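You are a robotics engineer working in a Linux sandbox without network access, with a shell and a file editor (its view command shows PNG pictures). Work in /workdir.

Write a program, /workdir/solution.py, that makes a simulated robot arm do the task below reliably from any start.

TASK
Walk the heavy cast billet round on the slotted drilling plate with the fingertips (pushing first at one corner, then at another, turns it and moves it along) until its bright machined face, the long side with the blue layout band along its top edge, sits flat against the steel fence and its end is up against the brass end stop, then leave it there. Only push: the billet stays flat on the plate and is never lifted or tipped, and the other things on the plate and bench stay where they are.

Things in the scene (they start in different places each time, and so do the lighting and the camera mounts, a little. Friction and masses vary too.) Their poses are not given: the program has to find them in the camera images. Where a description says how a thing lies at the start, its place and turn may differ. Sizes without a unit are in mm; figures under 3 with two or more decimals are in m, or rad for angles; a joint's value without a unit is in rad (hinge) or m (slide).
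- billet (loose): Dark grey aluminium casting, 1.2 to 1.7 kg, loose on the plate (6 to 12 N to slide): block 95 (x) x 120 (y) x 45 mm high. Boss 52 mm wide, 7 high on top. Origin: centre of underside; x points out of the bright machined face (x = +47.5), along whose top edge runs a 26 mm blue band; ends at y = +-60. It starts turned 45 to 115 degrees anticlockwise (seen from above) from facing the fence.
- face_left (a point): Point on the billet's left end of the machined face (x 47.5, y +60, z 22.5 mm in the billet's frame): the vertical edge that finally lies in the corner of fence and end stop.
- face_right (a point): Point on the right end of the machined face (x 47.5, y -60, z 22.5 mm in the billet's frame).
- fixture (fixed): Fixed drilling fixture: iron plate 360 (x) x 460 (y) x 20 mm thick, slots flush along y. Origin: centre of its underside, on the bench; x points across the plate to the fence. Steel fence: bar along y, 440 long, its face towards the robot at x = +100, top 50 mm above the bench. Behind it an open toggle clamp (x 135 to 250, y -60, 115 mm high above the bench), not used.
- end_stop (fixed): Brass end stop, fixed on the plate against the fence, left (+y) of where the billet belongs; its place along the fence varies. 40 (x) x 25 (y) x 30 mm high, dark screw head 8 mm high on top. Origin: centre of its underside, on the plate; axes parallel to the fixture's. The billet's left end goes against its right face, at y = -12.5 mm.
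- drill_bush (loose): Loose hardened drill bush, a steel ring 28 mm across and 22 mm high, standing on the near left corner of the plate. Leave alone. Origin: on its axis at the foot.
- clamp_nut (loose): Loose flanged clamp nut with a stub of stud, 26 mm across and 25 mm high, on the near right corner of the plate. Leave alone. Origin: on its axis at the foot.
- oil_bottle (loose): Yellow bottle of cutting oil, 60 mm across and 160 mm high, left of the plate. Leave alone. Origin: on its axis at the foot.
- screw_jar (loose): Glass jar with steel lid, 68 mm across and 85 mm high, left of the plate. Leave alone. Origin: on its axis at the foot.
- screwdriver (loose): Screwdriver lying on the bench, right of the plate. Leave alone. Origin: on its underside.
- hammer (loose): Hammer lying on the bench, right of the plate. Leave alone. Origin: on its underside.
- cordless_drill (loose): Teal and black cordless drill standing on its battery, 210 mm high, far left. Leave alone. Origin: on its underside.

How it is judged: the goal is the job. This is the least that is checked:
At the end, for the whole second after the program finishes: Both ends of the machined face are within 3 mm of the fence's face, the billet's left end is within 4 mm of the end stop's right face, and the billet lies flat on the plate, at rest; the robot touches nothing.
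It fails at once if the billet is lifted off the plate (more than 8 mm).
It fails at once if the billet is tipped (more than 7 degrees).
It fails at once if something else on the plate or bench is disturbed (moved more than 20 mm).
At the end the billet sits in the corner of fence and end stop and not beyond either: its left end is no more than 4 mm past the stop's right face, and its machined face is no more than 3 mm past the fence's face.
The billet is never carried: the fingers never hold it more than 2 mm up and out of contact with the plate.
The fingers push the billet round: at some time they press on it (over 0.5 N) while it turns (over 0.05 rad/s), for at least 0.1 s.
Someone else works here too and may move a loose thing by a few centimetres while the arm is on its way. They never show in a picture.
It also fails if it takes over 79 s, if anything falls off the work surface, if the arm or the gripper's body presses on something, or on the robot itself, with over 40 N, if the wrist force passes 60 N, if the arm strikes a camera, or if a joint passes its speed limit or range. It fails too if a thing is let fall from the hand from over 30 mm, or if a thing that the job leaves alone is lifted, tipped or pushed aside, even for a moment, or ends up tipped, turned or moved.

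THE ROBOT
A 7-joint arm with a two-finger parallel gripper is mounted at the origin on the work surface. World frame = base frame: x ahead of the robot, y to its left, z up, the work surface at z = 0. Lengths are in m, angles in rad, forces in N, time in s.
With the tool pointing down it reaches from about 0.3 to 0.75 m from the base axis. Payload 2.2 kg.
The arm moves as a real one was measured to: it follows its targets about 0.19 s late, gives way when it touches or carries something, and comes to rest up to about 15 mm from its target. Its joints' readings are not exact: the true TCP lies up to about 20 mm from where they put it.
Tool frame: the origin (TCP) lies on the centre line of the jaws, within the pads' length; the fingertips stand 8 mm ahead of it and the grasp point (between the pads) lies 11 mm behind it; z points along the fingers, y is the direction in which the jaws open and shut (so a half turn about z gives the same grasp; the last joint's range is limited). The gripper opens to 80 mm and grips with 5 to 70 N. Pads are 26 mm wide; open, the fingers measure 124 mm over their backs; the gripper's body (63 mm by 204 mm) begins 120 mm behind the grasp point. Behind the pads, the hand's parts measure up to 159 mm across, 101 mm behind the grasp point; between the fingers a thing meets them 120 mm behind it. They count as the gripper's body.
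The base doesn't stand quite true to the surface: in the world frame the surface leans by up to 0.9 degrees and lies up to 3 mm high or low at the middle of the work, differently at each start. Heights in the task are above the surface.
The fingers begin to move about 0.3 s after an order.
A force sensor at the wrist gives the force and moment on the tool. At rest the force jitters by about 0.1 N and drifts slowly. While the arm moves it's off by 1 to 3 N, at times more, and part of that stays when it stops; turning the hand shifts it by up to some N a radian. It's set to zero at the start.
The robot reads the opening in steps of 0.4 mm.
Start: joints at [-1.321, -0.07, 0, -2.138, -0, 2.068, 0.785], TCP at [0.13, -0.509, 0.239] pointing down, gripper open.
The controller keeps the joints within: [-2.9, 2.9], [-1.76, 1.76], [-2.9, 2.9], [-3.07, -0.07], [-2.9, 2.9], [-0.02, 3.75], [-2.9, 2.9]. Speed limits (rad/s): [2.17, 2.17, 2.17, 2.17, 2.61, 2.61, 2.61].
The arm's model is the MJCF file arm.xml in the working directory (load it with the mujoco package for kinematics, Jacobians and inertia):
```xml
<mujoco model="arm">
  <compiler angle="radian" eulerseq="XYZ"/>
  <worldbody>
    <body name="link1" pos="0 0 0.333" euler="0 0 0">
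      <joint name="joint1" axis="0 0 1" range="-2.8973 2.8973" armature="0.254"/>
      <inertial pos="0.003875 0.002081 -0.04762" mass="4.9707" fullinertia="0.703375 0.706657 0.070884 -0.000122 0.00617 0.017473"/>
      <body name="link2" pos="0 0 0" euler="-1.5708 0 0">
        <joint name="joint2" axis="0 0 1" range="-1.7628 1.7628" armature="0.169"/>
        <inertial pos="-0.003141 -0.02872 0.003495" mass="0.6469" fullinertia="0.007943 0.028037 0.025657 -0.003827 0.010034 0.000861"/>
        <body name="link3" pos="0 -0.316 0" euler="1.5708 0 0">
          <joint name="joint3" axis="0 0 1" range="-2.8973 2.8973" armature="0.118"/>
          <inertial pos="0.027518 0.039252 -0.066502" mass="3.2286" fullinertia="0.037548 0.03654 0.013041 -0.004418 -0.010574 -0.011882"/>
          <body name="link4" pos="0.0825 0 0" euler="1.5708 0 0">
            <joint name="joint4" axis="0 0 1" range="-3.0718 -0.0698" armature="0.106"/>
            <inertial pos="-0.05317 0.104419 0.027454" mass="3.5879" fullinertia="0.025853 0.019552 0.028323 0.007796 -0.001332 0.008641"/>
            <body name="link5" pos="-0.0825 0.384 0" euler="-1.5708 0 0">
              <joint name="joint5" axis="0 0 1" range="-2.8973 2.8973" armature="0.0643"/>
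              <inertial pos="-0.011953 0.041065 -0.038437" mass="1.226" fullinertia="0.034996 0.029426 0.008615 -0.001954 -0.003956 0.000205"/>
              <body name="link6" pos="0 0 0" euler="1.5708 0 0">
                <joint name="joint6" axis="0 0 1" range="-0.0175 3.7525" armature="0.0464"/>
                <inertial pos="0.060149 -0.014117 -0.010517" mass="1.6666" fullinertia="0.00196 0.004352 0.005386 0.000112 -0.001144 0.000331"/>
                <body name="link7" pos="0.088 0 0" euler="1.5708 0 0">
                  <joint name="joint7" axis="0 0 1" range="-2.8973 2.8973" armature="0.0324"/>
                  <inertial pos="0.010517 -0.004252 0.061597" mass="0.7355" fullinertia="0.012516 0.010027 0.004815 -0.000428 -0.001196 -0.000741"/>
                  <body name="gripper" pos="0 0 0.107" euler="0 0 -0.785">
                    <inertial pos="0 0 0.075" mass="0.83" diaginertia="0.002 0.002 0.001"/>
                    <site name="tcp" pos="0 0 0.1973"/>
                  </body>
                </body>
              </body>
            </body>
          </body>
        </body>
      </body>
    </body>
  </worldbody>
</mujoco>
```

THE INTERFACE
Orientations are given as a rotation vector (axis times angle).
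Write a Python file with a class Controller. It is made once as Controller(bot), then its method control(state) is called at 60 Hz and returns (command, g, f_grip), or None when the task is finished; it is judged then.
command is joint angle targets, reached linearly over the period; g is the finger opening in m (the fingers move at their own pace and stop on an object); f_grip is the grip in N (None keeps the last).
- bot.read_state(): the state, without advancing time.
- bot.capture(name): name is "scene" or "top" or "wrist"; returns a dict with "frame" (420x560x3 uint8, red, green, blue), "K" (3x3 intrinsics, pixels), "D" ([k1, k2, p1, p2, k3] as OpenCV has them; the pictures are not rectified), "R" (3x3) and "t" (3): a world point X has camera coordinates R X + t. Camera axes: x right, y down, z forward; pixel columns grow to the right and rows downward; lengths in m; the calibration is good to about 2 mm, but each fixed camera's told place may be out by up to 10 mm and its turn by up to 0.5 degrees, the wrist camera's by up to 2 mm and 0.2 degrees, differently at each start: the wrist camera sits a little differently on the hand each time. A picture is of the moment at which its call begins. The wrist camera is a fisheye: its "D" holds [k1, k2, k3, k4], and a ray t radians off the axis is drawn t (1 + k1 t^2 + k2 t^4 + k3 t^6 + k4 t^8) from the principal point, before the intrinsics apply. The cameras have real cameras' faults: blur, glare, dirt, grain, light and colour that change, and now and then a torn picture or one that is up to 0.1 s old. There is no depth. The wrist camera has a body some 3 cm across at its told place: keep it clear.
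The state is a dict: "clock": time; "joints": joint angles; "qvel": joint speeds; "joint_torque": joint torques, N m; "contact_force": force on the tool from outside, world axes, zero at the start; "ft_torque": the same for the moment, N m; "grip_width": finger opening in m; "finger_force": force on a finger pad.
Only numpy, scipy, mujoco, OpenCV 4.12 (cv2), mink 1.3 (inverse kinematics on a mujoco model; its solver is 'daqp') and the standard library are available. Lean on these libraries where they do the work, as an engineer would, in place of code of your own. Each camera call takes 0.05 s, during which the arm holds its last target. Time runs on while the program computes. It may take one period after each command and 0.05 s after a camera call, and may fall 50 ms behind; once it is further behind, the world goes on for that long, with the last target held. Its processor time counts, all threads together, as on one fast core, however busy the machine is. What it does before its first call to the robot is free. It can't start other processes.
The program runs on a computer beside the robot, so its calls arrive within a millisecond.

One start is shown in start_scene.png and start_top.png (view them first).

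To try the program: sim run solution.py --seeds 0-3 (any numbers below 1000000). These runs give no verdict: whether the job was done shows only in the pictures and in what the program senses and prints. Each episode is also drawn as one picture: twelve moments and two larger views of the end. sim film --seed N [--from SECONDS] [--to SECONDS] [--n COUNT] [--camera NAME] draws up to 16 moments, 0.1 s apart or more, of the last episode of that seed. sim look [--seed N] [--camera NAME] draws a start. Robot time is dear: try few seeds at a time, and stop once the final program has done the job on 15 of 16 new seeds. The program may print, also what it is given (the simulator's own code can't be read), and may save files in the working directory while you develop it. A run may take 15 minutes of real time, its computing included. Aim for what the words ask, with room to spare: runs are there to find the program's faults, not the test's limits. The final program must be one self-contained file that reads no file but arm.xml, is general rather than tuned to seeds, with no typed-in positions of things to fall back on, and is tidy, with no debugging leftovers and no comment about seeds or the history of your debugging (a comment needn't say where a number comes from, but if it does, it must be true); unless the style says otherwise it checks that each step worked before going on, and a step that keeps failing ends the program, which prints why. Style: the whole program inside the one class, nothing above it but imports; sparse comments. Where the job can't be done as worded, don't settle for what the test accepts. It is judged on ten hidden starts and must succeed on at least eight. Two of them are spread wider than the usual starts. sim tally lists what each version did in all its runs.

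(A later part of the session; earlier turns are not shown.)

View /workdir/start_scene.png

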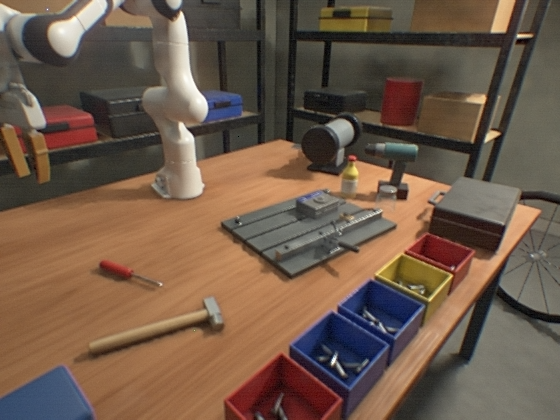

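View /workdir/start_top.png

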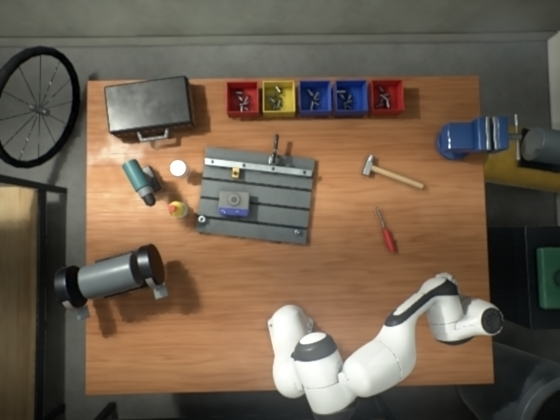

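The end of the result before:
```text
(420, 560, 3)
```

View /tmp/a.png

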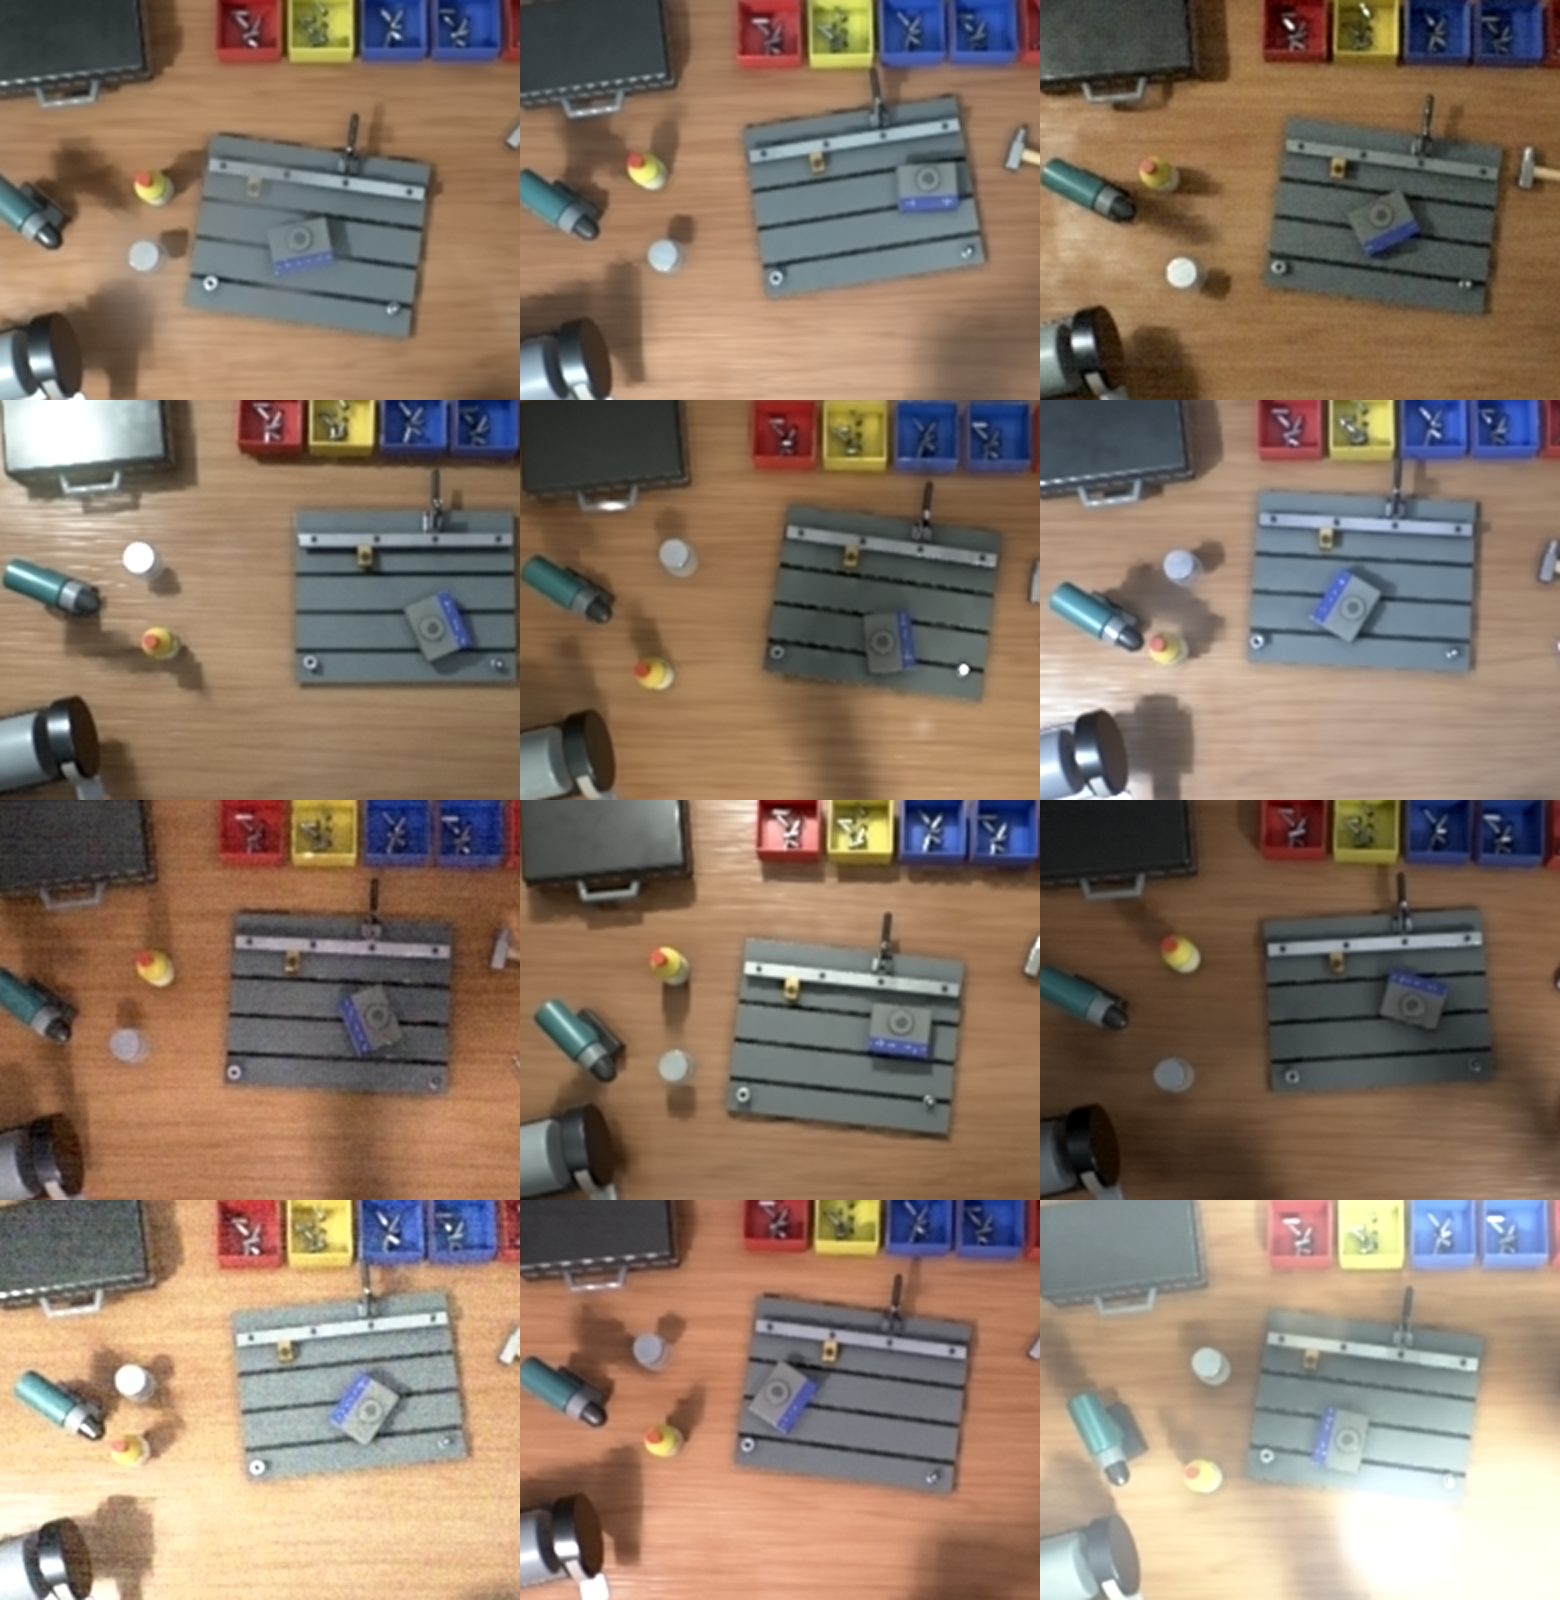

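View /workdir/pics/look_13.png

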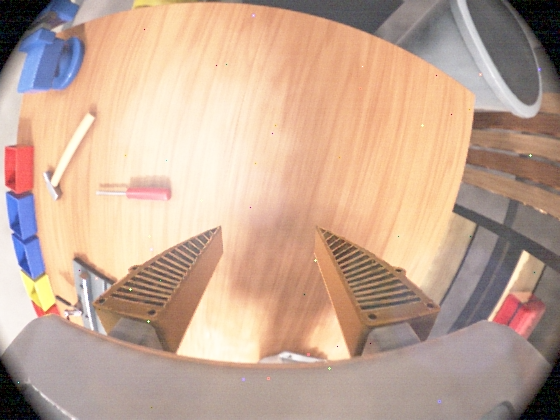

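```bash
mkdir -p /workdir/dev/data; cd /workdir; cat > dev/explore.py <<'E'
import numpy as np, mujoco, mink, pickle, cv2, time
from scipy.spatial.transform import Rotation as Ro
class Controller:
    def __init__(s, bot):
        s.bot=bot
        s.m=mujoco.MjModel.from_xml_path('arm.xml'); s.cfg=mink.Configuration(s.m); s.d=mujoco.MjData(s.m)
        s.task=mink.FrameTask('tcp','site',1.,1.,lm_damping=1e-4); s.post=mink.PostureTask(s.m,np.array([0,0,.03,0,0,0,0]))
        s.post.set_target(np.zeros(7))
        s.st=bot.read_state(); s.q=np.array(s.st['joints']); s.g=.08; s.log=[]; s.pics=[]; s.gen=s.run()
    def fk(s,q):
        s.d.qpos[:]=q; mujoco.mj_kinematics(s.m,s.d); return s.d.site_xpos[0].copy(), s.d.site_xmat[0].reshape(3,3).copy()
    def ik(s,p,yaw):
        R=Ro.from_euler('z',yaw).as_matrix()@np.diag([1,-1,-1.])
        s.cfg.update(s.q); s.task.set_target(mink.SE3.from_rotation_and_translation(mink.SO3.from_matrix(R),np.array(p)))
        for _ in range(2): s.cfg.integrate_inplace(mink.solve_ik(s.cfg,[s.task,s.post],1.,'daqp',1e-6),1.)
        s.q=s.cfg.q.copy()
    def move(s,x,T,w=.6):
        a=s.x.copy(); x=np.array(x); n=int(T*60)
        for i in range(1,n+1):
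            u=i/n; u=u*u*(3-2*u); s.x=a+(x-a)*u; s.ik(s.x[:3],s.x[3]); yield
        for i in range(int(w*60)): yield
    def snap(s,names=('wrist','top','scene')):
        for n in names:
            st=s.bot.read_state(); c=s.bot.capture(n); s.pics.append((n,c,st))
    def run(s):
        p,R=s.fk(s.q); s.x=np.r_[p,np.arctan2(R[1,0],R[0,0])]; print(s.x,R)
        s.snap()
        yield from s.move([.45,-.2,.25,-.5],1.5,0)
        yield from s.move([.45,.1,.25,0],1.5); s.snap()
        yield from s.move([.45,.1,.16,0],1); s.snap()
        yield from s.move([.45,.1,.10,0],1); s.snap()
        s.g=0.
        yield from s.move([.45,.1,.10,1.5],1.5); s.snap()
        s.g=.05
        yield from s.move([.5,.1,.10,-1.5],2.5); s.snap()
        yield from s.move([.5,.2,.10,-1.5],2.5); s.snap()
        yield from s.move([.505,.2,.10,-1.5],.5); 
        yield from s.move([.51,.2,.10,-1.5],.5); 
        yield from s.move([.5,.2,.10,-1.5],.5); 
        pickle.dump((s.log,s.pics),open('dev/data/ex0.pkl','wb'))
    def control(s,st):
        s.st=st
        try: next(s.gen)
        except StopIteration: return None
        s.log.append((st,s.q.copy(),s.x.copy()))
        return s.q,s.g,None
E
time sim run dev/explore.py --seeds 0; ls -la dev/data pics
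```

```text
seed 0: ran (20.75 s)
  peaks (forces smoothed over 0.04 s; joint_speed as a share of its limit): {'wrist_N': 1.7, 'joint_speed': 0.68}
  printed:
    [ 0.1295342  -0.50767674  0.23827353 -1.32101786] [[ 2.47188905e-01 -9.68967207e-01 -4.43265943e-04]
     [-9.68965616e-01 -2.47189302e-01  1.75614509e-03]
     [-1.81121760e-03 -4.59012393e-06 -9.99998360e-01]]
seed 0 drawn, picture: /workdir/pics/film_1_0.png
1 run
dev/data:
total 15104
drwxr-xr-x 2 agent agent     4096 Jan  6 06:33 .
drwxr-xr-x 3 agent agent     4096 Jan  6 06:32 ..
-rw-r--r-- 1 agent agent 15456897 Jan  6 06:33 ex0.pkl

pics:
total 5552
drwxr-xr-x 2 agent agent    4096 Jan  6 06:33 .
drwxr-xr-x 4 agent agent    4096 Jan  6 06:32 ..
-rw-r--r-- 1 agent agent 1862235 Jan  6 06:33 film_1_0.png
-rw-r--r-- 1 agent agent  260263 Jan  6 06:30 look_1.png
-rw-r--r-- 1 agent agent  383263 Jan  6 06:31 look_10.png
-rw-r--r-- 1 agent agent  283265 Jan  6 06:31 look_11.png
-rw-r--r-- 1 agent agent  240353 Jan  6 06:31 look_12.png
-rw-r--r-- 1 agent agent  354166 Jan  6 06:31 look_13.png
-rw-r--r-- 1 agent agent  262097 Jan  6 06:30 look_2.png
-rw-r--r-- 1 agent agent  330283 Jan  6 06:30 look_3.png
-rw-r--r-- 1 agent agent  280902 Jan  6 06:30 look_4.png
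-rw-r--r-- 1 agent agent  256475 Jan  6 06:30 look_5.png
-rw-r--r-- 1 agent agent  258552 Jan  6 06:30 look_6.png
-rw-r--r-- 1 agent agent  346792 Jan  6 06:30 look_7.png
-rw-r--r-- 1 agent agent  268123 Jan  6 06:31 look_8.png
-rw-r--r-- 1 agent agent  262489 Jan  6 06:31 look_9.png

real	0m53.603s
user	0m0.078s
sys	0m0.010s
```

```bash
cd /workdir; cat > dev/a.py <<'E'
import pickle,numpy as np,mujoco,cv2
np.set_printoptions(precision=4,suppress=True,linewidth=160)
log,pics=pickle.load(open('dev/data/ex0.pkl','rb'))
m=mujoco.MjModel.from_xml_path('arm.xml');d=mujoco.MjData(m)
def fk(q):
    d.qpos[:]=q; mujoco.mj_kinematics(m,d); return d.site_xpos[0].copy(), d.site_xmat[0].reshape(3,3).copy()
for n,c,st in pics[:3]: print(n,c['K'],c['D'],c['R'],-np.array(c['R']).T@c['t'],c.keys())
W=[]
for n,c,st in pics:
    if n=='wrist':
        p,R=fk(st['joints']); Rc=np.array(c['R']); print(R.T@(-Rc.T@c['t']-p), (R.T@Rc.T).ravel(),st['grip_width']); W.append(c['frame'][...,::-1])
for st,q,x in log[::12]:
    p,R=fk(st['joints']); print(round(st['clock'],2),x,(p-x[:3])*1000,np.array(st['contact_force']).round(1),((np.array(st['joints'])-q)*1000).round(0))
W=[cv2.resize(w,None,fx=1.5,fy=1.5,interpolation=cv2.INTER_CUBIC) for w in W[1:]]
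cv2.imwrite('/tmp/a.png',np.vstack([np.hstack(W[i:i+2]) for i in (0,2,4)]))
E
python dev/a.py
```

View /tmp/a.png

View /workdir/pics/film_1_0.png

```text
wrist [[232.0019   0.     276.4025]
 [  0.     232.2906 208.8438]
 [  0.       0.       1.    ]] [-0.0184 -0.0012 -0.0013  0.    ] [[-0.9687 -0.2483 -0.    ]
 [-0.2405  0.9384  0.248 ]
 [-0.0616  0.2402 -0.9688]] [ 0.1412 -0.5812  0.4154] dict_keys(['frame', 'K', 'D', 'R', 't'])
top [[384.8017   0.     279.5   ]
 [  0.     384.8017 209.5   ]
 [  0.       0.       1.    ]] [-0.05  0.06  0.    0.    0.  ] [[-0.0102 -0.9999 -0.0075]
 [-0.9969  0.0108 -0.0784]
 [ 0.0785  0.0067 -0.9969]] [0.3653 0.0251 1.5995] dict_keys(['frame', 'K', 'D', 'R', 't'])
scene [[358.575    0.     277.1375]
 [  0.     358.575  215.0125]
 [  0.       0.       1.    ]] [0.05 0.   0.   0.   0.  ] [[ 0.7273  0.6863  0.0081]
 [ 0.3302 -0.3395 -0.8807]
 [-0.6017  0.6432 -0.4735]] [ 1.1675 -0.6925  0.6068] dict_keys(['frame', 'K', 'D', 'R', 't'])
[ 0.0738  0.0069 -0.1773] [ 0.0011 -0.9692 -0.2462  1.      0.0011  0.0003  0.     -0.2462  0.9692] 0.080444
[ 0.0738  0.0069 -0.1772] [ 0.0011 -0.9692 -0.2463  1.      0.0011  0.0003 -0.     -0.2463  0.9692] 0.08008
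[ 0.0738  0.0069 -0.1773] [ 0.0012 -0.9692 -0.2462  1.      0.0011  0.0003 -0.     -0.2462  0.9692] 0.08008
[ 0.0738  0.0069 -0.1773] [ 0.0012 -0.9692 -0.2462  1.      0.0011  0.0003  0.     -0.2462  0.9692] 0.08008
[ 0.0738  0.0069 -0.1772] [ 0.0008 -0.9692 -0.2462  1.      0.0007  0.0002  0.     -0.2462  0.9692] 0.000364
[ 0.0738  0.0069 -0.1772] [ 0.0014 -0.9692 -0.2462  1.      0.0014  0.0004 -0.     -0.2462  0.9692] 0.049868
[ 0.0738  0.0069 -0.1773] [ 0.0011 -0.9692 -0.2462  1.      0.0011  0.0003  0.     -0.2462  0.9692] 0.049868
0.0 [ 0.1297 -0.5076  0.2383 -1.3207] [-0.1178 -0.1131 -0.0043] [0. 0. 0.] [-0.  2.  0.  2.  0. -2.  0.]
0.35 [ 0.1477 -0.4903  0.2389 -1.2746] [-17.8692 -16.6271  -1.4451] [-0.8  0.3  0.5] [-42.  37.   0.  40.   0.  -6.   4.]
0.55 [ 0.19   -0.4496  0.2405 -1.1662] [-43.9243 -45.2135  -6.8399] [-1.6 -0.5 -1.5] [-114.  100.    2.   95.    0.   -9.    5.]
0.75 [ 0.2475 -0.3944  0.2426 -1.0188] [-54.7086 -63.7017  -8.6328] [-3.1 -2.1  0.7] [-170.  118.    8.  105.    0.   -5.   -8.]
0.95 [ 0.3111 -0.3334  0.2449 -0.8559] [-56.219  -68.364   -6.5361] [-1.1 -1.4 -1.2] [-199.   77.   14.   63.    0.    1.  -27.]
1.15 [ 0.3716 -0.2752  0.2471 -0.7008] [-52.9887 -61.466   -4.7876] [ 0.7  0.3 -0. ] [-192.   12.   18.    0.    0.    7.  -26.]
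1.35 [ 0.42   -0.2288  0.2489 -0.5768] [-46.1105 -44.4639  -5.0703] [-0.8  1.9 -2.3] [-149.  -40.   18.  -54.    0.   12.  -12.]
1.55 [ 0.4471 -0.2027  0.2499 -0.5073] [-31.8481 -20.1291  -2.9673] [-0.3  1.9  0.4] [-83. -61.  18. -72.  -0.  16.  -0.]
1.75 [ 0.45   -0.1948  0.25   -0.4914] [-8.6436 -2.6568 -2.3813] [ 0.4  1.6 -0.3] [-29. -25.  18. -34.   0.  17.   2.]
1.95 [ 0.45   -0.1655  0.25   -0.4426] [ -2.5012 -25.777   -4.412 ] [ 0.2 -0.8 -0.6] [-68.  23.  18.  11.  -0.  15.  -6.]
2.15 [ 0.45   -0.1177  0.25   -0.3629] [  4.4909 -51.673   -5.1648] [-1.1 -0.5 -0.5] [-118.   63.   18.   51.    0.   14.  -23.]
2.35 [ 0.45   -0.06    0.25   -0.2667] [  9.4929 -61.3811  -6.315 ] [-0.2 -0.4 -0.8] [-142.   72.   18.   56.   -0.   15.  -36.]
2.55 [ 0.45   -0.0008  0.25   -0.168 ] [  9.9725 -59.7712  -5.1427] [-0.7 -0.1 -0. ] [-145.   47.   18.   32.   -0.   15.  -37.]
2.75 [ 0.45    0.0512  0.25   -0.0813] [  7.7587 -50.967   -3.9836] [ 0.2  1.3 -1.4] [-129.   16.   18.    4.   -0.   15.  -32.]
2.95 [ 0.45    0.0877  0.25   -0.0206] [  4.2076 -35.0075  -3.7945] [-0.1  0.5  0.3] [-93.  -4.  18. -14.   0.  14. -22.]
3.15 [0.45 0.1  0.25 0.  ] [ -1.3436 -11.8503  -3.8253] [-0.6  0.7 -0.4] [-41. -11.  18. -22.   0.  14.  -9.]
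3.35 [0.45 0.1  0.25 0.  ] [-3.8456  0.1218 -3.8028] [-1.  0. -0.] [-14. -11.  18. -22.  -0.  14.  -4.]
3.55 [0.45 0.1  0.25 0.  ] [-3.5975 -1.0578 -3.8175] [-0.8 -0.3 -0.3] [-14. -11.  15. -22.   0.  14.  -4.]
3.75 [0.45   0.1    0.2499 0.    ] [-3.4798 -1.5086 -3.7136] [-0.8 -0.1 -0.3] [-14. -11.  14. -22.   0.  14.  -4.]
4.1 [0.45   0.1    0.2392 0.    ] [-3.5174 -1.5018  6.9132] [-0.8 -0.3  0. ] [-14. -21.  14.  -3.   0. -15.  -4.]
4.3 [0.45   0.1    0.2161 0.    ] [-4.5239 -1.7306 23.9353] [-0.5 -0.4  0.8] [-14. -34.  14.  32.  -0. -73.  -4.]
4.5 [0.45   0.1    0.1895 0.    ] [-4.1323 -1.6432 29.2162] [-0.6 -0.2 -0.3] [-14. -41.  14.  41.   0. -94.  -4.]
4.7 [0.45  0.1   0.168 0.   ] [-4.3373 -1.6652 22.6105] [-1.  -1.1  0. ] [-14. -35.  14.  31.  -0. -81.  -4.]
4.9 [0.45 0.1  0.16 0.  ] [-4.7584 -1.7147  8.0634] [-0.4 -0.6 -0.3] [-14. -14.  14.  13.   0. -45.  -4.]
5.1 [0.45 0.1  0.16 0.  ] [-4.8926 -1.6917 -1.1246] [-1.  -0.2 -0.6] [-14.   2.  14.   4.   0. -22.  -4.]
5.3 [0.45 0.1  0.16 0.  ] [-4.4218 -1.5997 -1.1747] [-0.7 -0.3  0.1] [-14.   3.  14.   4.  -0. -21.  -4.]
5.5 [0.45 0.1  0.16 0.  ] [-4.3669 -1.584  -1.1253] [-0.8 -0.3  0. ] [-14.   3.  14.   4.   0. -21.  -4.]
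5.85 [0.45   0.1    0.1528 0.    ] [-4.2035 -1.5435  6.1059] [-0.7 -0.3  0.1] [-14. -10.  14.  12.  -0. -40.  -4.]
6.05 [0.45   0.1    0.1374 0.    ] [-3.9605 -1.4724 17.4362] [-0.7 -0.1  0.6] [-14. -33.  14.  19.   0. -66.  -4.]
6.25 [0.45   0.1    0.1197 0.    ] [-4.4898 -1.5263 20.7956] [-1.4 -0.5  0.4] [-14. -44.  14.  17.   0. -74.  -4.]
6.45 [0.45   0.1    0.1053 0.    ] [-4.8339 -1.5105 16.5053] [-0.8  0.1 -0.3] [-14. -38.  14.  11.   0. -64.  -4.]
6.65 [0.45 0.1  0.1  0.  ] [-4.8904 -1.4356  6.482 ] [-0.2 -0.3 -0.4] [-14. -17.  14.   5.  -0. -39.  -4.]
6.85 [0.45 0.1  0.1  0.  ] [-4.6461 -1.362  -0.0447] [-0.5 -0.2 -0.1] [-14.  -1.  14.   4.   0. -23.  -4.]
7.05 [0.45 0.1  0.1  0.  ] [-4.4138 -1.302  -0.2336] [-0.8 -0.2  0.1] [-14.  -0.  14.   4.  -0. -22.  -4.]
7.25 [0.45   0.1    0.1    0.0006] [-4.3792 -1.2984 -0.2275] [-0.9 -0.1 -0.1] [-14.  -0.  14.   4.   0. -22.  -4.]
7.6 [0.45   0.1    0.1    0.0848] [-4.3593 -1.2819 -0.2224] [-0.8 -0.1 -0.1] [-14.  -0.  14.   4.   0. -22.  80.]
7.8 [0.45   0.1    0.1    0.2829] [-4.3576 -1.2624 -0.2122] [-0.6  0.2  0.2] [-14.  -0.  14.   4.   0. -22. 202.]
8.0 [0.45   0.1    0.1    0.5521] [-4.2364 -1.2391 -0.1827] [-1.4 -0.6  0.1] [-14.  -0.  14.   4.   0. -22. 284.]
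8.2 [0.45   0.1    0.1    0.8497] [-4.0334 -1.2267 -0.1208] [-1.6 -0.   0.3] [-14.  -0.  14.   4.  -0. -21. 322.]
8.4 [0.45   0.1    0.1    1.1331] [-3.823  -1.1491 -0.0722] [-0.8 -0.9  0.9] [-14.  -0.  14.   4.   0. -20. 315.]
8.6 [0.45   0.1    0.1    1.3597] [-3.7146 -1.1267 -0.0519] [-0.3 -1.4 -0.5] [-14.  -0.  14.   4.   0. -20. 263.]
8.8 [0.45   0.1    0.1    1.4866] [-3.613  -1.1073 -0.0039] [-0.1 -0.7 -0.4] [-14.  -0.  14.   4.   0. -19. 166.]
9.0 [0.45 0.1  0.1  1.5 ] [-3.611  -1.1091  0.0104] [-0.6 -1.4  0.4] [-14.  -0.  14.   4.   0. -19.  52.]
9.2 [0.45 0.1  0.1  1.5 ] [-3.5933 -1.1001  0.0125] [-0.5 -1.2 -0. ] [-14.  -0.  14.   4.   0. -19.  21.]
9.4 [0.45 0.1  0.1  1.5 ] [-3.611  -1.0985 -0.0005] [-0.5 -1.   0.1] [-14.  -0.  14.   4.   0. -19.  16.]
9.75 [0.4503 0.1    0.1    1.481 ] [-3.9428 -1.1038 -0.0185] [-0.6 -1.1  0.1] [-14.  -1.  14.   3.   0. -19.  -4.]
9.95 [0.4522 0.1    0.1    1.3678] [-5.7079 -1.2796  0.0113] [-0.7 -0.9 -0. ] [ -13.   -6.   13.   -3.    0.  -18. -106.]
10.15 [0.4555 0.1    0.1    1.1686] [-8.5836 -1.612   0.1079] [-0.4 -0.2 -0.5] [ -11.  -15.   12.  -14.    0.  -15. -202.]
10.35 [0.46   0.1    0.1    0.9017] [-12.2003  -1.7515   0.3902] [-0.8 -1.8 -0.5] [  -9.  -26.   11.  -27.    0.  -11. -276.]
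10.55 [0.4652 0.1    0.1    0.5858] [-13.8951  -1.412    1.1402] [-0.3 -1.   0.6] [  -7.  -33.   10.  -35.   -0.   -7. -331.]
10.75 [0.471  0.1    0.1    0.2391] [-14.2943  -0.8569   1.1155] [-0.9 -1.9  1. ] [  -4.  -35.    9.  -39.    0.   -3. -366.]
10.95 [ 0.477   0.1     0.1    -0.1199] [-14.2262  -0.3421   0.6723] [ 0.2 -1.2 -0.1] [  -2.  -35.    7.  -41.    0.    1. -382.]
11.15 [ 0.4829  0.1     0.1    -0.4727] [-13.7808   0.2358   0.2411] [-1.5 -0.1 -0.5] [   1.  -34.    6.  -42.   -0.    6. -379.]
11.35 [ 0.4883  0.1     0.1    -0.801 ] [-12.9731   0.7665  -0.1888] [-1.2 -0.4  0.3] [   3.  -32.    4.  -42.    0.   10. -356.]
11.55 [ 0.4931  0.1     0.1    -1.0862] [-11.8391   1.1954  -0.6572] [-0.8 -0.2 -0.3] [   5.  -29.    3.  -41.   -0.   14. -314.]
11.75 [ 0.4968  0.1     0.1    -1.31  ] [-10.2987   1.4836  -1.0832] [-0.  -1.   0.2] [   5.  -26.    2.  -39.    0.   17. -253.]
11.95 [ 0.4992  0.1     0.1    -1.454 ] [-8.4146  1.5463 -1.4722] [ 1.1 -0.4 -0.4] [   4.  -21.    2.  -34.    0.   19. -173.]
12.15 [ 0.5  0.1  0.1 -1.5] [-6.3087  1.6178 -1.8064] [ 0.6 -0.1 -0.2] [  4. -16.   2. -29.   0.  20. -73.]
12.35 [ 0.5  0.1  0.1 -1.5] [-5.1182  1.6595 -2.0421] [ 0.1  0.5 -0.1] [  3. -12.   2. -25.  -0.  20. -19.]
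12.55 [ 0.5  0.1  0.1 -1.5] [-4.9138  1.5215 -2.0585] [-0.   0.3  0.1] [  3. -12.   2. -25.   0.  20.  -9.]
12.75 [ 0.5  0.1  0.1 -1.5] [-4.9065  1.47   -2.0635] [-0.1  0.2  0.1] [  3. -12.   2. -25.   0.  20.  -8.]
13.1 [ 0.5     0.1021  0.1    -1.5   ] [-4.9203 -0.6307 -2.0755] [ 0.1  0.3 -0.1] [ -1. -13.   2. -26.   0.  20. -11.]
13.3 [ 0.5     0.1074  0.1    -1.5   ] [-4.5452 -5.8503 -1.9187] [ 0.1 -0.  -0.2] [-11. -15.   2. -29.   0.  21. -20.]
13.5 [ 0.5     0.1153  0.1    -1.5   ] [ -3.7784 -12.1677  -1.8398] [-0.3  0.  -0.1] [-24. -18.   2. -32.   0.  23. -29.]
13.7 [ 0.5    0.125  0.1   -1.5  ] [ -3.4881 -14.4792  -1.8441] [ 0.1 -0.2 -0.1] [-28. -19.   2. -35.   0.  25. -33.]
13.9 [ 0.5     0.1362  0.1    -1.5   ] [ -3.4691 -15.1204  -1.8791] [-0.5 -0.3  0.1] [-29. -21.   2. -37.   0.  27. -35.]
14.1 [ 0.5    0.148  0.1   -1.5  ] [ -3.4734 -15.8073  -1.8432] [-0.2  0.3  0.7] [-29. -22.   2. -40.   0.  28. -36.]
14.3 [ 0.5     0.1599  0.1    -1.5   ] [ -3.4661 -16.0014  -1.769 ] [0.1 0.3 0.1] [-29. -24.   2. -41.   0.  28. -36.]
14.5 [ 0.5     0.1714  0.1    -1.5   ] [ -3.4622 -15.5312  -1.7517] [0.2 0.5 0.4] [-28. -24.   2. -42.   0.  29. -34.]
14.7 [ 0.5     0.1817  0.1    -1.5   ] [ -3.4397 -14.4726  -1.7645] [ 0.1  0.2 -0.4] [-26. -24.   2. -41.   0.  29. -32.]
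14.9 [ 0.5     0.1902  0.1    -1.5   ] [ -3.3593 -12.797   -1.8088] [-0.3 -0.2 -0.3] [-22. -22.   2. -40.  -0.  28. -29.]
15.1 [ 0.5     0.1964  0.1    -1.5   ] [ -3.26   -10.4912  -1.8798] [-0.2  0.6  0.4] [-18. -20.   2. -37.   0.  28. -25.]
15.3 [ 0.5     0.1997  0.1    -1.5   ] [-3.0813 -7.5776 -1.9763] [-0.1  0.  -0.2] [-13. -17.   2. -33.   0.  26. -19.]
15.5 [ 0.5  0.2  0.1 -1.5] [-2.8697 -4.7146 -2.0949] [-0.  -0.   0.1] [ -8. -13.   2. -28.   0.  25. -14.]
15.7 [ 0.5  0.2  0.1 -1.5] [-2.6687 -4.3115 -2.1811] [ 0.1 -0.1 -0.1] [ -8. -12.   2. -27.   0.  25. -14.]
15.9 [ 0.5  0.2  0.1 -1.5] [-2.6368 -4.3233 -2.1655] [ 0.1 -0.  -0.1] [ -8. -12.   2. -27.  -0.  24. -14.]
16.25 [ 0.5007  0.2     0.1    -1.5   ] [-3.3678 -4.3435 -2.2101] [ 0.1 -0.  -0.2] [ -7. -14.   2. -29.  -0.  25. -13.]
16.45 [ 0.5035  0.2     0.1    -1.5   ] [-5.6683 -4.1616 -2.0256] [-0.2 -0.1 -0.1] [ -5. -20.   2. -37.   0.  27. -11.]
16.65 [ 0.505  0.2    0.1   -1.5  ] [-5.2132 -3.3448 -1.7427] [-0.   0.1  0. ] [ -4. -19.   2. -35.   0.  26. -10.]
16.85 [ 0.505  0.2    0.1   -1.5  ] [-3.6389 -2.7333 -2.0217] [0.1 0.1 0. ] [ -4. -14.   2. -29.   0.  25. -10.]
17.05 [ 0.505  0.2    0.1   -1.5  ] [-3.3466 -2.6349 -2.2862] [ 0.1 -0.1 -0. ] [ -4. -12.   2. -27.  -0.  25. -10.]
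17.25 [ 0.505  0.2    0.1   -1.5  ] [-3.3501 -2.6076 -2.2479] [-0.1  0.  -0. ] [ -4. -12.   2. -27.   0.  25. -10.]
17.45 [ 0.507  0.2    0.1   -1.5  ] [-5.2421 -2.5884 -2.178 ] [-0.1 -0.1 -0.2] [ -3. -17.   2. -33.   0.  26.  -9.]
17.65 [ 0.5096  0.2     0.1    -1.5   ] [-6.6341 -2.072  -1.8241] [-0.1  0.1 -0.5] [ -1. -21.   2. -38.   0.  27.  -7.]
17.85 [ 0.51  0.2   0.1  -1.5 ] [-4.896  -1.2671 -1.7937] [ 0.   0.4 -0.2] [ -1. -16.   2. -31.   0.  26.  -7.]
18.05 [ 0.51  0.2   0.1  -1.5 ] [-4.0629 -0.9166 -2.1606] [0.1 0.1 0.1] [ -1. -13.   2. -28.   0.  25.  -7.]
18.25 [ 0.51  0.2   0.1  -1.5 ] [-4.0194 -0.8786 -2.2469] [-0.   0.1  0.1] [ -1. -12.   2. -27.   0.  25.  -7.]
18.45 [ 0.5086  0.2     0.1    -1.5   ] [-2.6283 -0.8905 -2.2248] [0.1 0.1 0.1] [ -2.  -9.   2. -22.   0.  23.  -8.]
18.65 [ 0.503  0.2    0.1   -1.5  ] [ 2.7763 -0.9781 -2.2839] [ 0.   0.2 -0.1] [ -5.   4.   2.  -4.   0.  17. -12.]
18.85 [ 0.5  0.2  0.1 -1.5] [ 5.2106 -1.2327 -2.6307] [ 0.   0.3 -0. ] [ -8.  11.   2.   6.   0.  13. -14.]
19.05 [ 0.5  0.2  0.1 -1.5] [ 3.7264 -1.7974 -3.8297] [ 0.2 -0.1 -0.1] [ -8.  11.   2.   3.   0.  13. -14.]
19.25 [ 0.5  0.2  0.1 -1.5] [ 3.508  -1.8999 -4.0267] [0.2 0.1 0.1] [ -8.  11.   2.   2.  -0.  13. -14.]
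```

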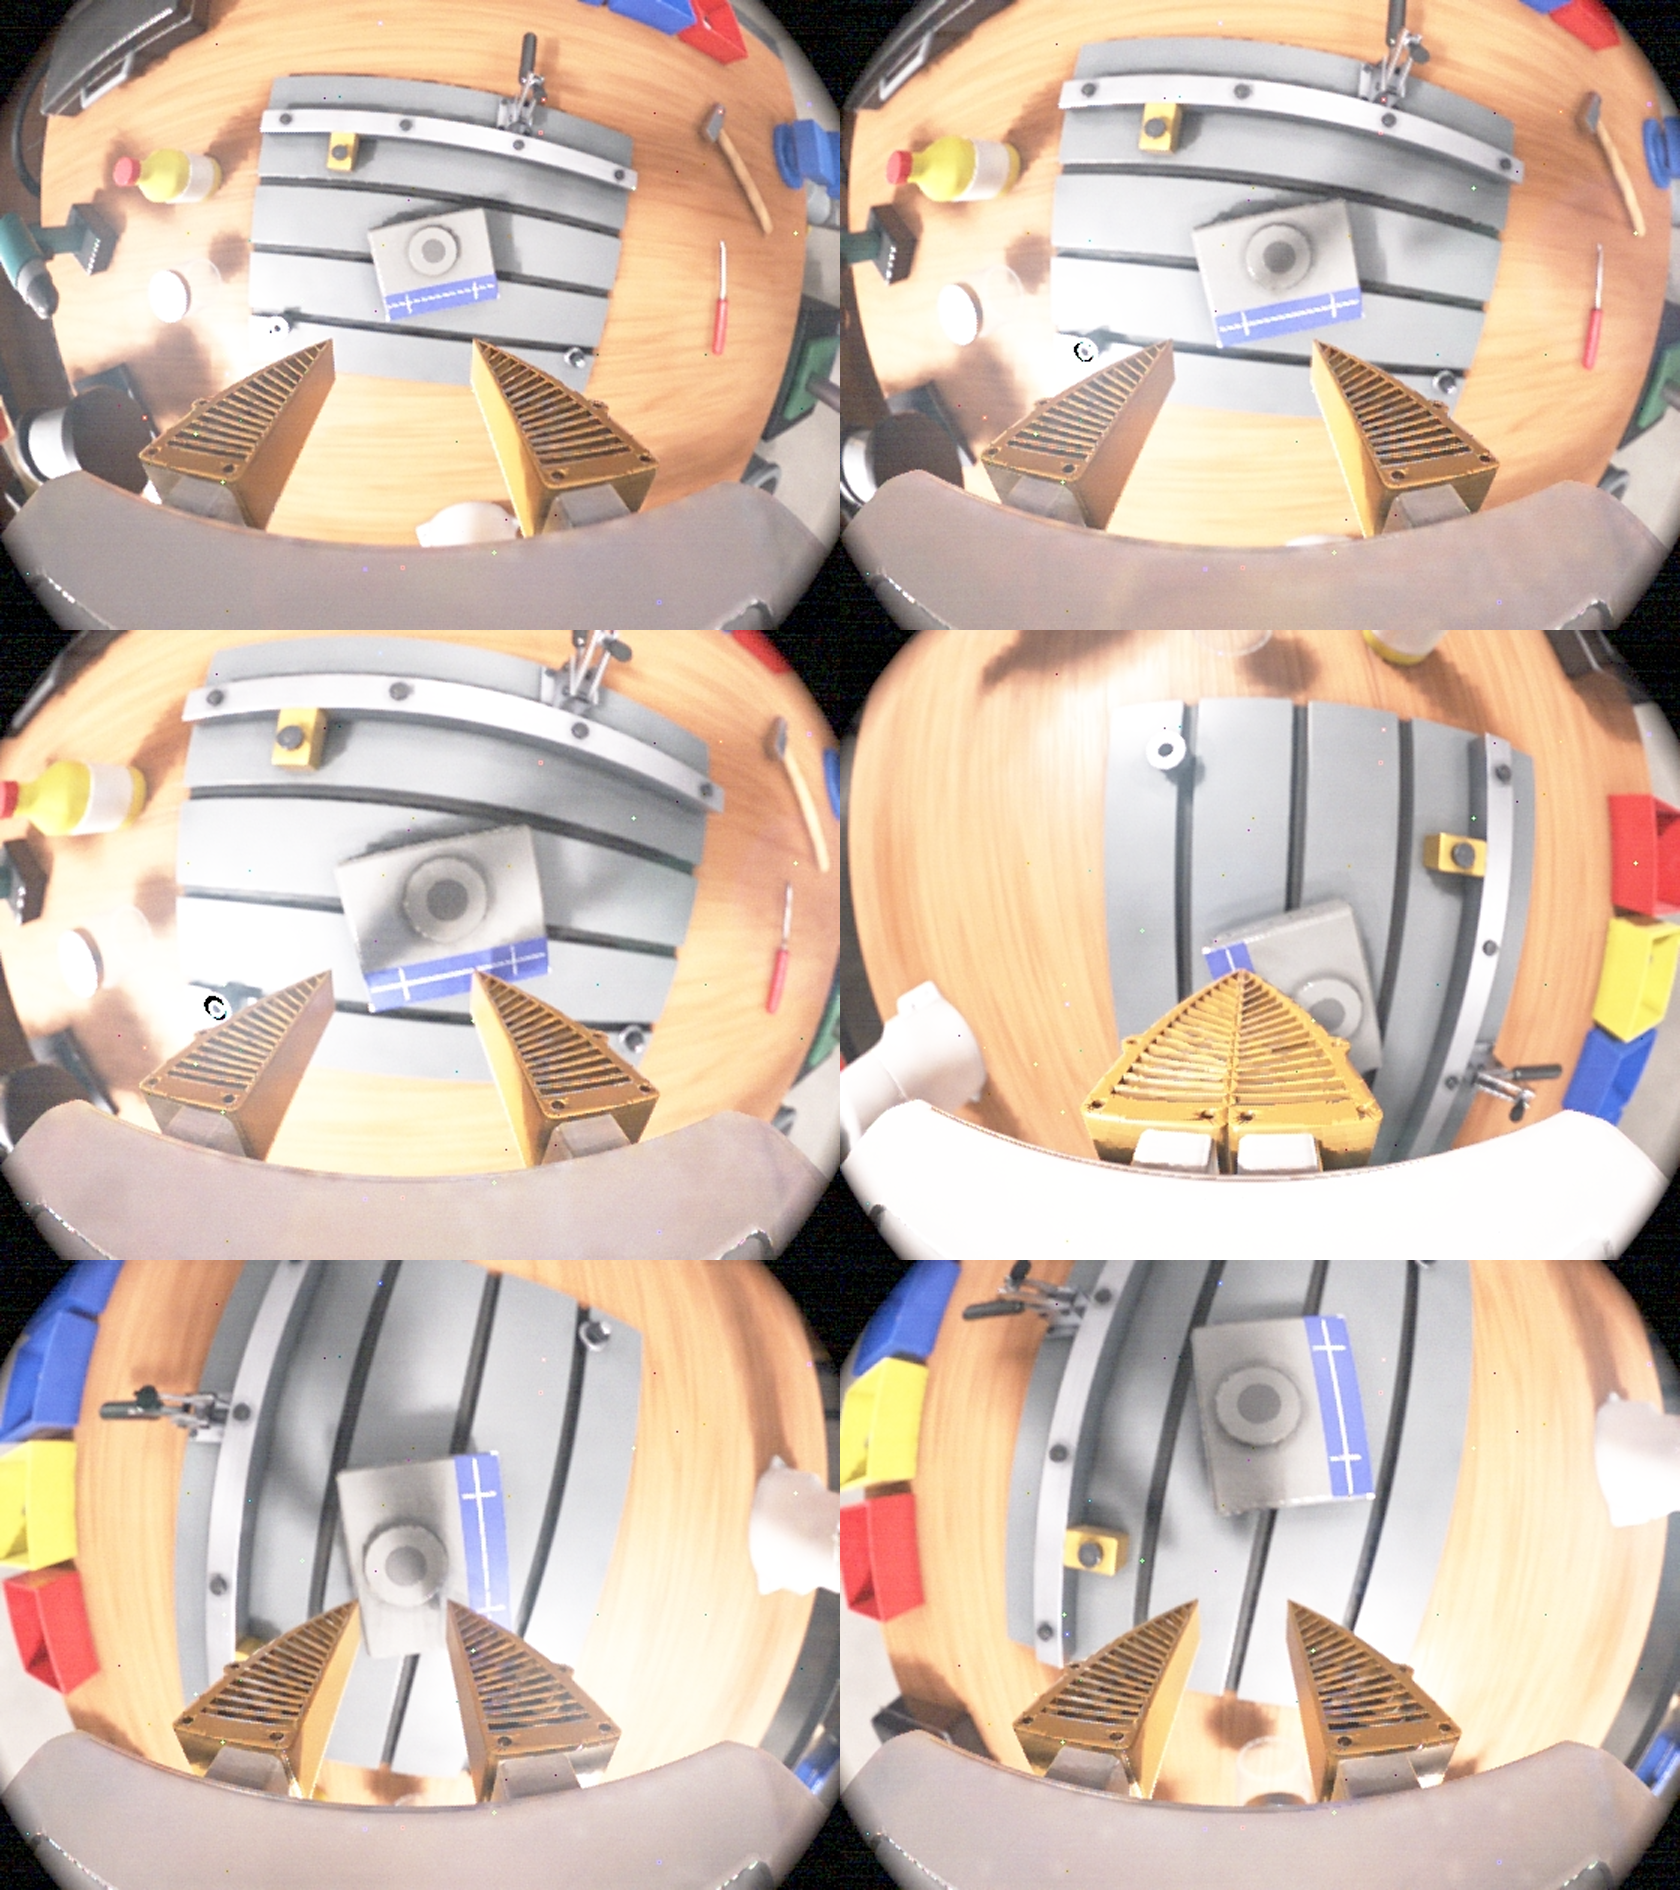

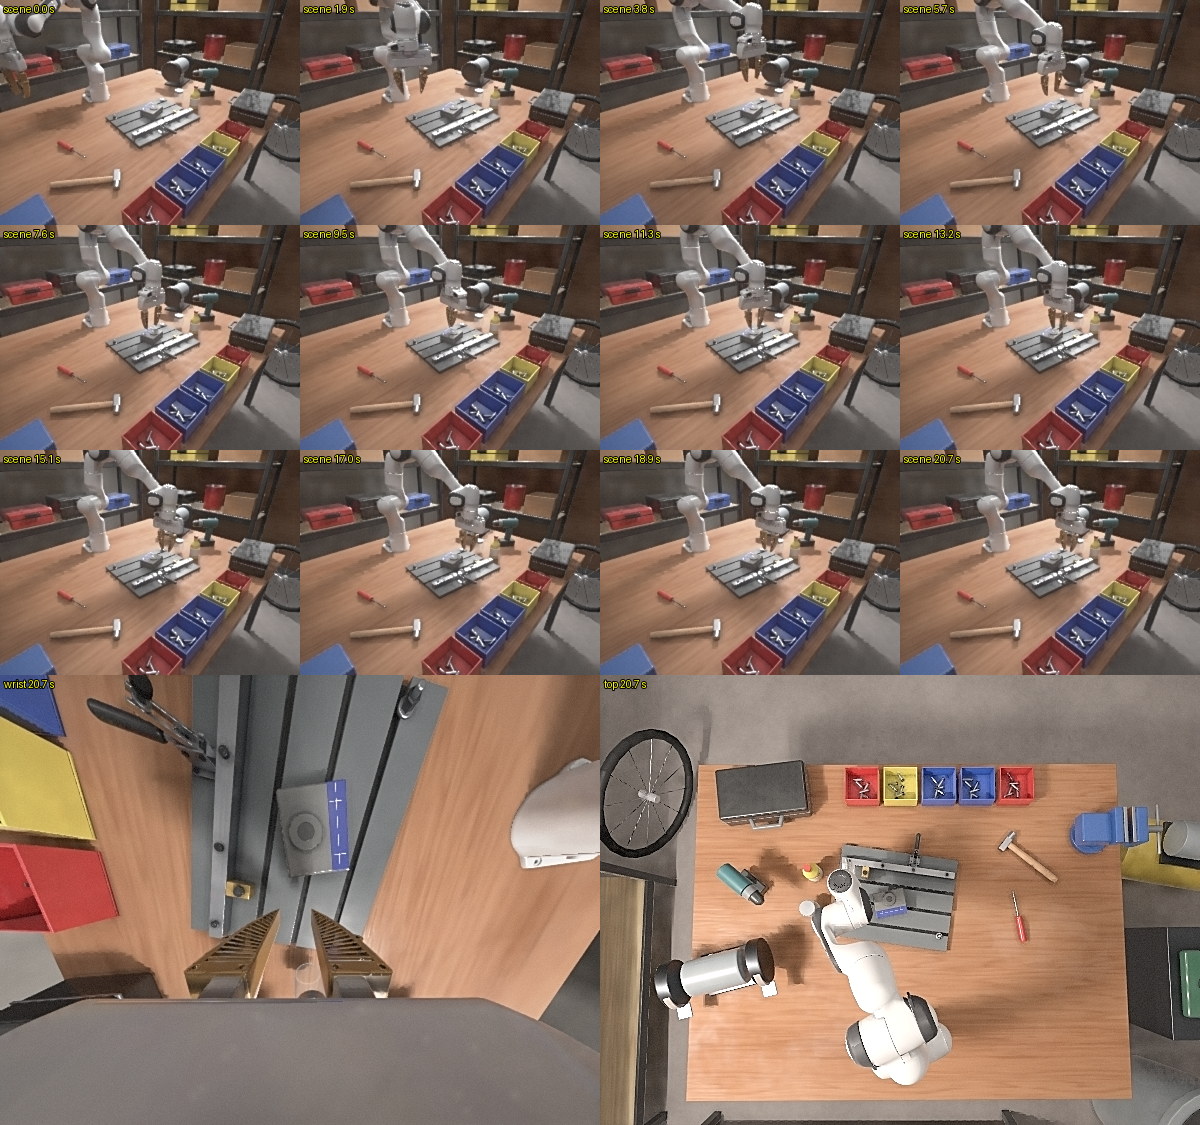

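```bash
cd /workdir; cat > dev/b.py <<'E'
import pickle,numpy as np,cv2
from scipy.optimize import least_squares
from scipy.spatial.transform import Rotation as Ro
np.set_printoptions(precision=4,suppress=True,linewidth=160)
log,pics=pickle.load(open('dev/data/ex0.pkl','rb'))
W=[c for n,c,s in pics if n=='wrist'][1:]
def proj(c,P,R,t): return cv2.fisheye.projectPoints((P@R.T+t)[None],np.zeros(3),np.zeros(3),np.array(c['K']),np.array(c['D']))[0][0]
def rect(c,R,t,z,res=.0005):
    A=np.array([[0,-res,.22],[-res,0,.27],[0,0,z]]); H=R@A; H[:,2]+=t
    mx,my=cv2.fisheye.initUndistortRectifyMap(np.array(c['K']),np.array(c['D']),np.linalg.inv(H),np.eye(3),(int(.54/res),int(.44/res)),cv2.CV_32FC1)
    return cv2.remap(c['frame'][...,::-1],mx,my,cv2.INTER_CUBIC)
c=W[1]
# plate corners + fence ends clicked
P=np.array([[.18,.23,0],[.18,-.23,0],[.1,.22,.03],[.1,-.22,.03]])
uv=(np.array([[1082-840,44],[1511-840,123],[1059-840,108],[1520-840,182]])+.5)/1.5-.5
def pose(x):
    Rf=Ro.from_euler('z',x[2]).as_matrix(); return np.array(c['R'])@Rf, np.array(c['R'])@np.array([x[0],x[1],x[3]])+c['t']
r=least_squares(lambda x:(proj(c,P,*pose(x))-uv).ravel(),[.5,.1,0,.02]); print(r.x,r.fun)
cv2.imwrite('/tmp/a.png',np.vstack([rect(c,*pose(r.x),z) for z in (0,.03)]))
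# arm
t=np.array([l[0]['clock'] for l in log]); q=np.array([l[0]['joints'] for l in log]); u=np.array([l[1] for l in log]); v=np.array([l[0]['qvel'] for l in log])
print(np.std(np.diff(q[-20:],axis=0),axis=0), np.std(v[-20:],axis=0))
for j in (0,1,3,5,6):
  best=[]
  for dl in (0,.017,.033,.05,.067,.083):
    ud=np.interp(t-dl,t,u[:,j]); a=np.gradient(v[:,j],t); k=abs(v[:,j])>.02
    A=np.c_[v[:,j],np.sign(v[:,j]),a,np.ones(len(t))][k]; b=(ud-q[:,j])[k]; x=np.linalg.lstsq(A,b,rcond=None)[0]; best.append((np.std(A@x-b),dl,x))
  print(j,min(best,key=lambda b:b[0]))
for i in range(0,20): print(round(t[i],3),u[i,0]-u[0,0],q[i,0]-q[0,0],v[i,0])
E
python dev/b.py
```

View /tmp/a.png

```text
[ 0.5108  0.0614 -0.1301  0.0315] [ 0.3547  1.3454  0.1575 -1.1793 -0.2612 -1.0944 -0.0508  1.0469]
[0. 0. 0. 0. 0. 0. 0.] [0.0016 0.0011 0.0015 0.0015 0.0017 0.0014 0.0017]
0 (np.float64(0.004009633086742458), 0.083, array([0.1183, 0.005 , 0.0069, 0.005 ]))
1 (np.float64(0.0054950493123708454), 0, array([ 0.1661,  0.0246,  0.0308, -0.0105]))
3 (np.float64(0.00605080304270072), 0.083, array([0.2015, 0.0113, 0.0088, 0.0104]))
5 (np.float64(0.0012673881331080703), 0.083, array([ 0.1107,  0.0246,  0.0052, -0.001 ]))
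6 (np.float64(0.004996254360231239), 0.083, array([ 0.1292,  0.0109,  0.0023, -0.0037]))
0.0 0.0 0.0 -0.003090536300700831
0.167 0.0008062580342476089 -1.042974087850368e-05 0.00041676512644063377
0.183 0.0021367700849386217 5.279146241132793e-05 -0.0001737821884394441
0.2 0.003981688286705198 2.4817241620400665e-05 4.5039174424744844e-05
0.217 0.006331960480701948 2.094294901899829e-05 -0.0006231200267483068
0.233 0.009179260265361755 4.8412360294625145e-05 0.0016555015444893288
0.25 0.012515917750336891 7.480151551275682e-06 -0.0026628272374911196
0.267 0.016334851220186408 6.206754817439375e-06 0.00017496439644340501
0.283 0.02062949950996673 3.069123369248139e-05 -0.004718150558998343
0.3 0.025393754891165576 8.177007178566953e-05 0.0018375776758135817
0.317 0.030621896270815352 0.0001354769368300257 0.011750226086967575
0.333 0.036308522518477604 0.00043369127914005823 0.018658400946952827
0.35 0.042448485754613685 0.0008603098047723634 0.03205935891000175
0.367 0.049036824459194994 0.0015548476734614791 0.04560819065570236
0.383 0.05606869629113498 0.0025027444764154083 0.06784502895578909
0.4 0.063539310547017 0.0038249181522449494 0.08815562373076354
0.417 0.07144386023156413 0.005508052578742539 0.11571763776496038
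0.433 0.07977745376212408 0.007614859144259745 0.13585742716963453
0.45 0.08853504638501031 0.010183218103275493 0.1654413679731421
0.467 0.09771137144234965 0.013163950031859661 0.1934044630091514
```

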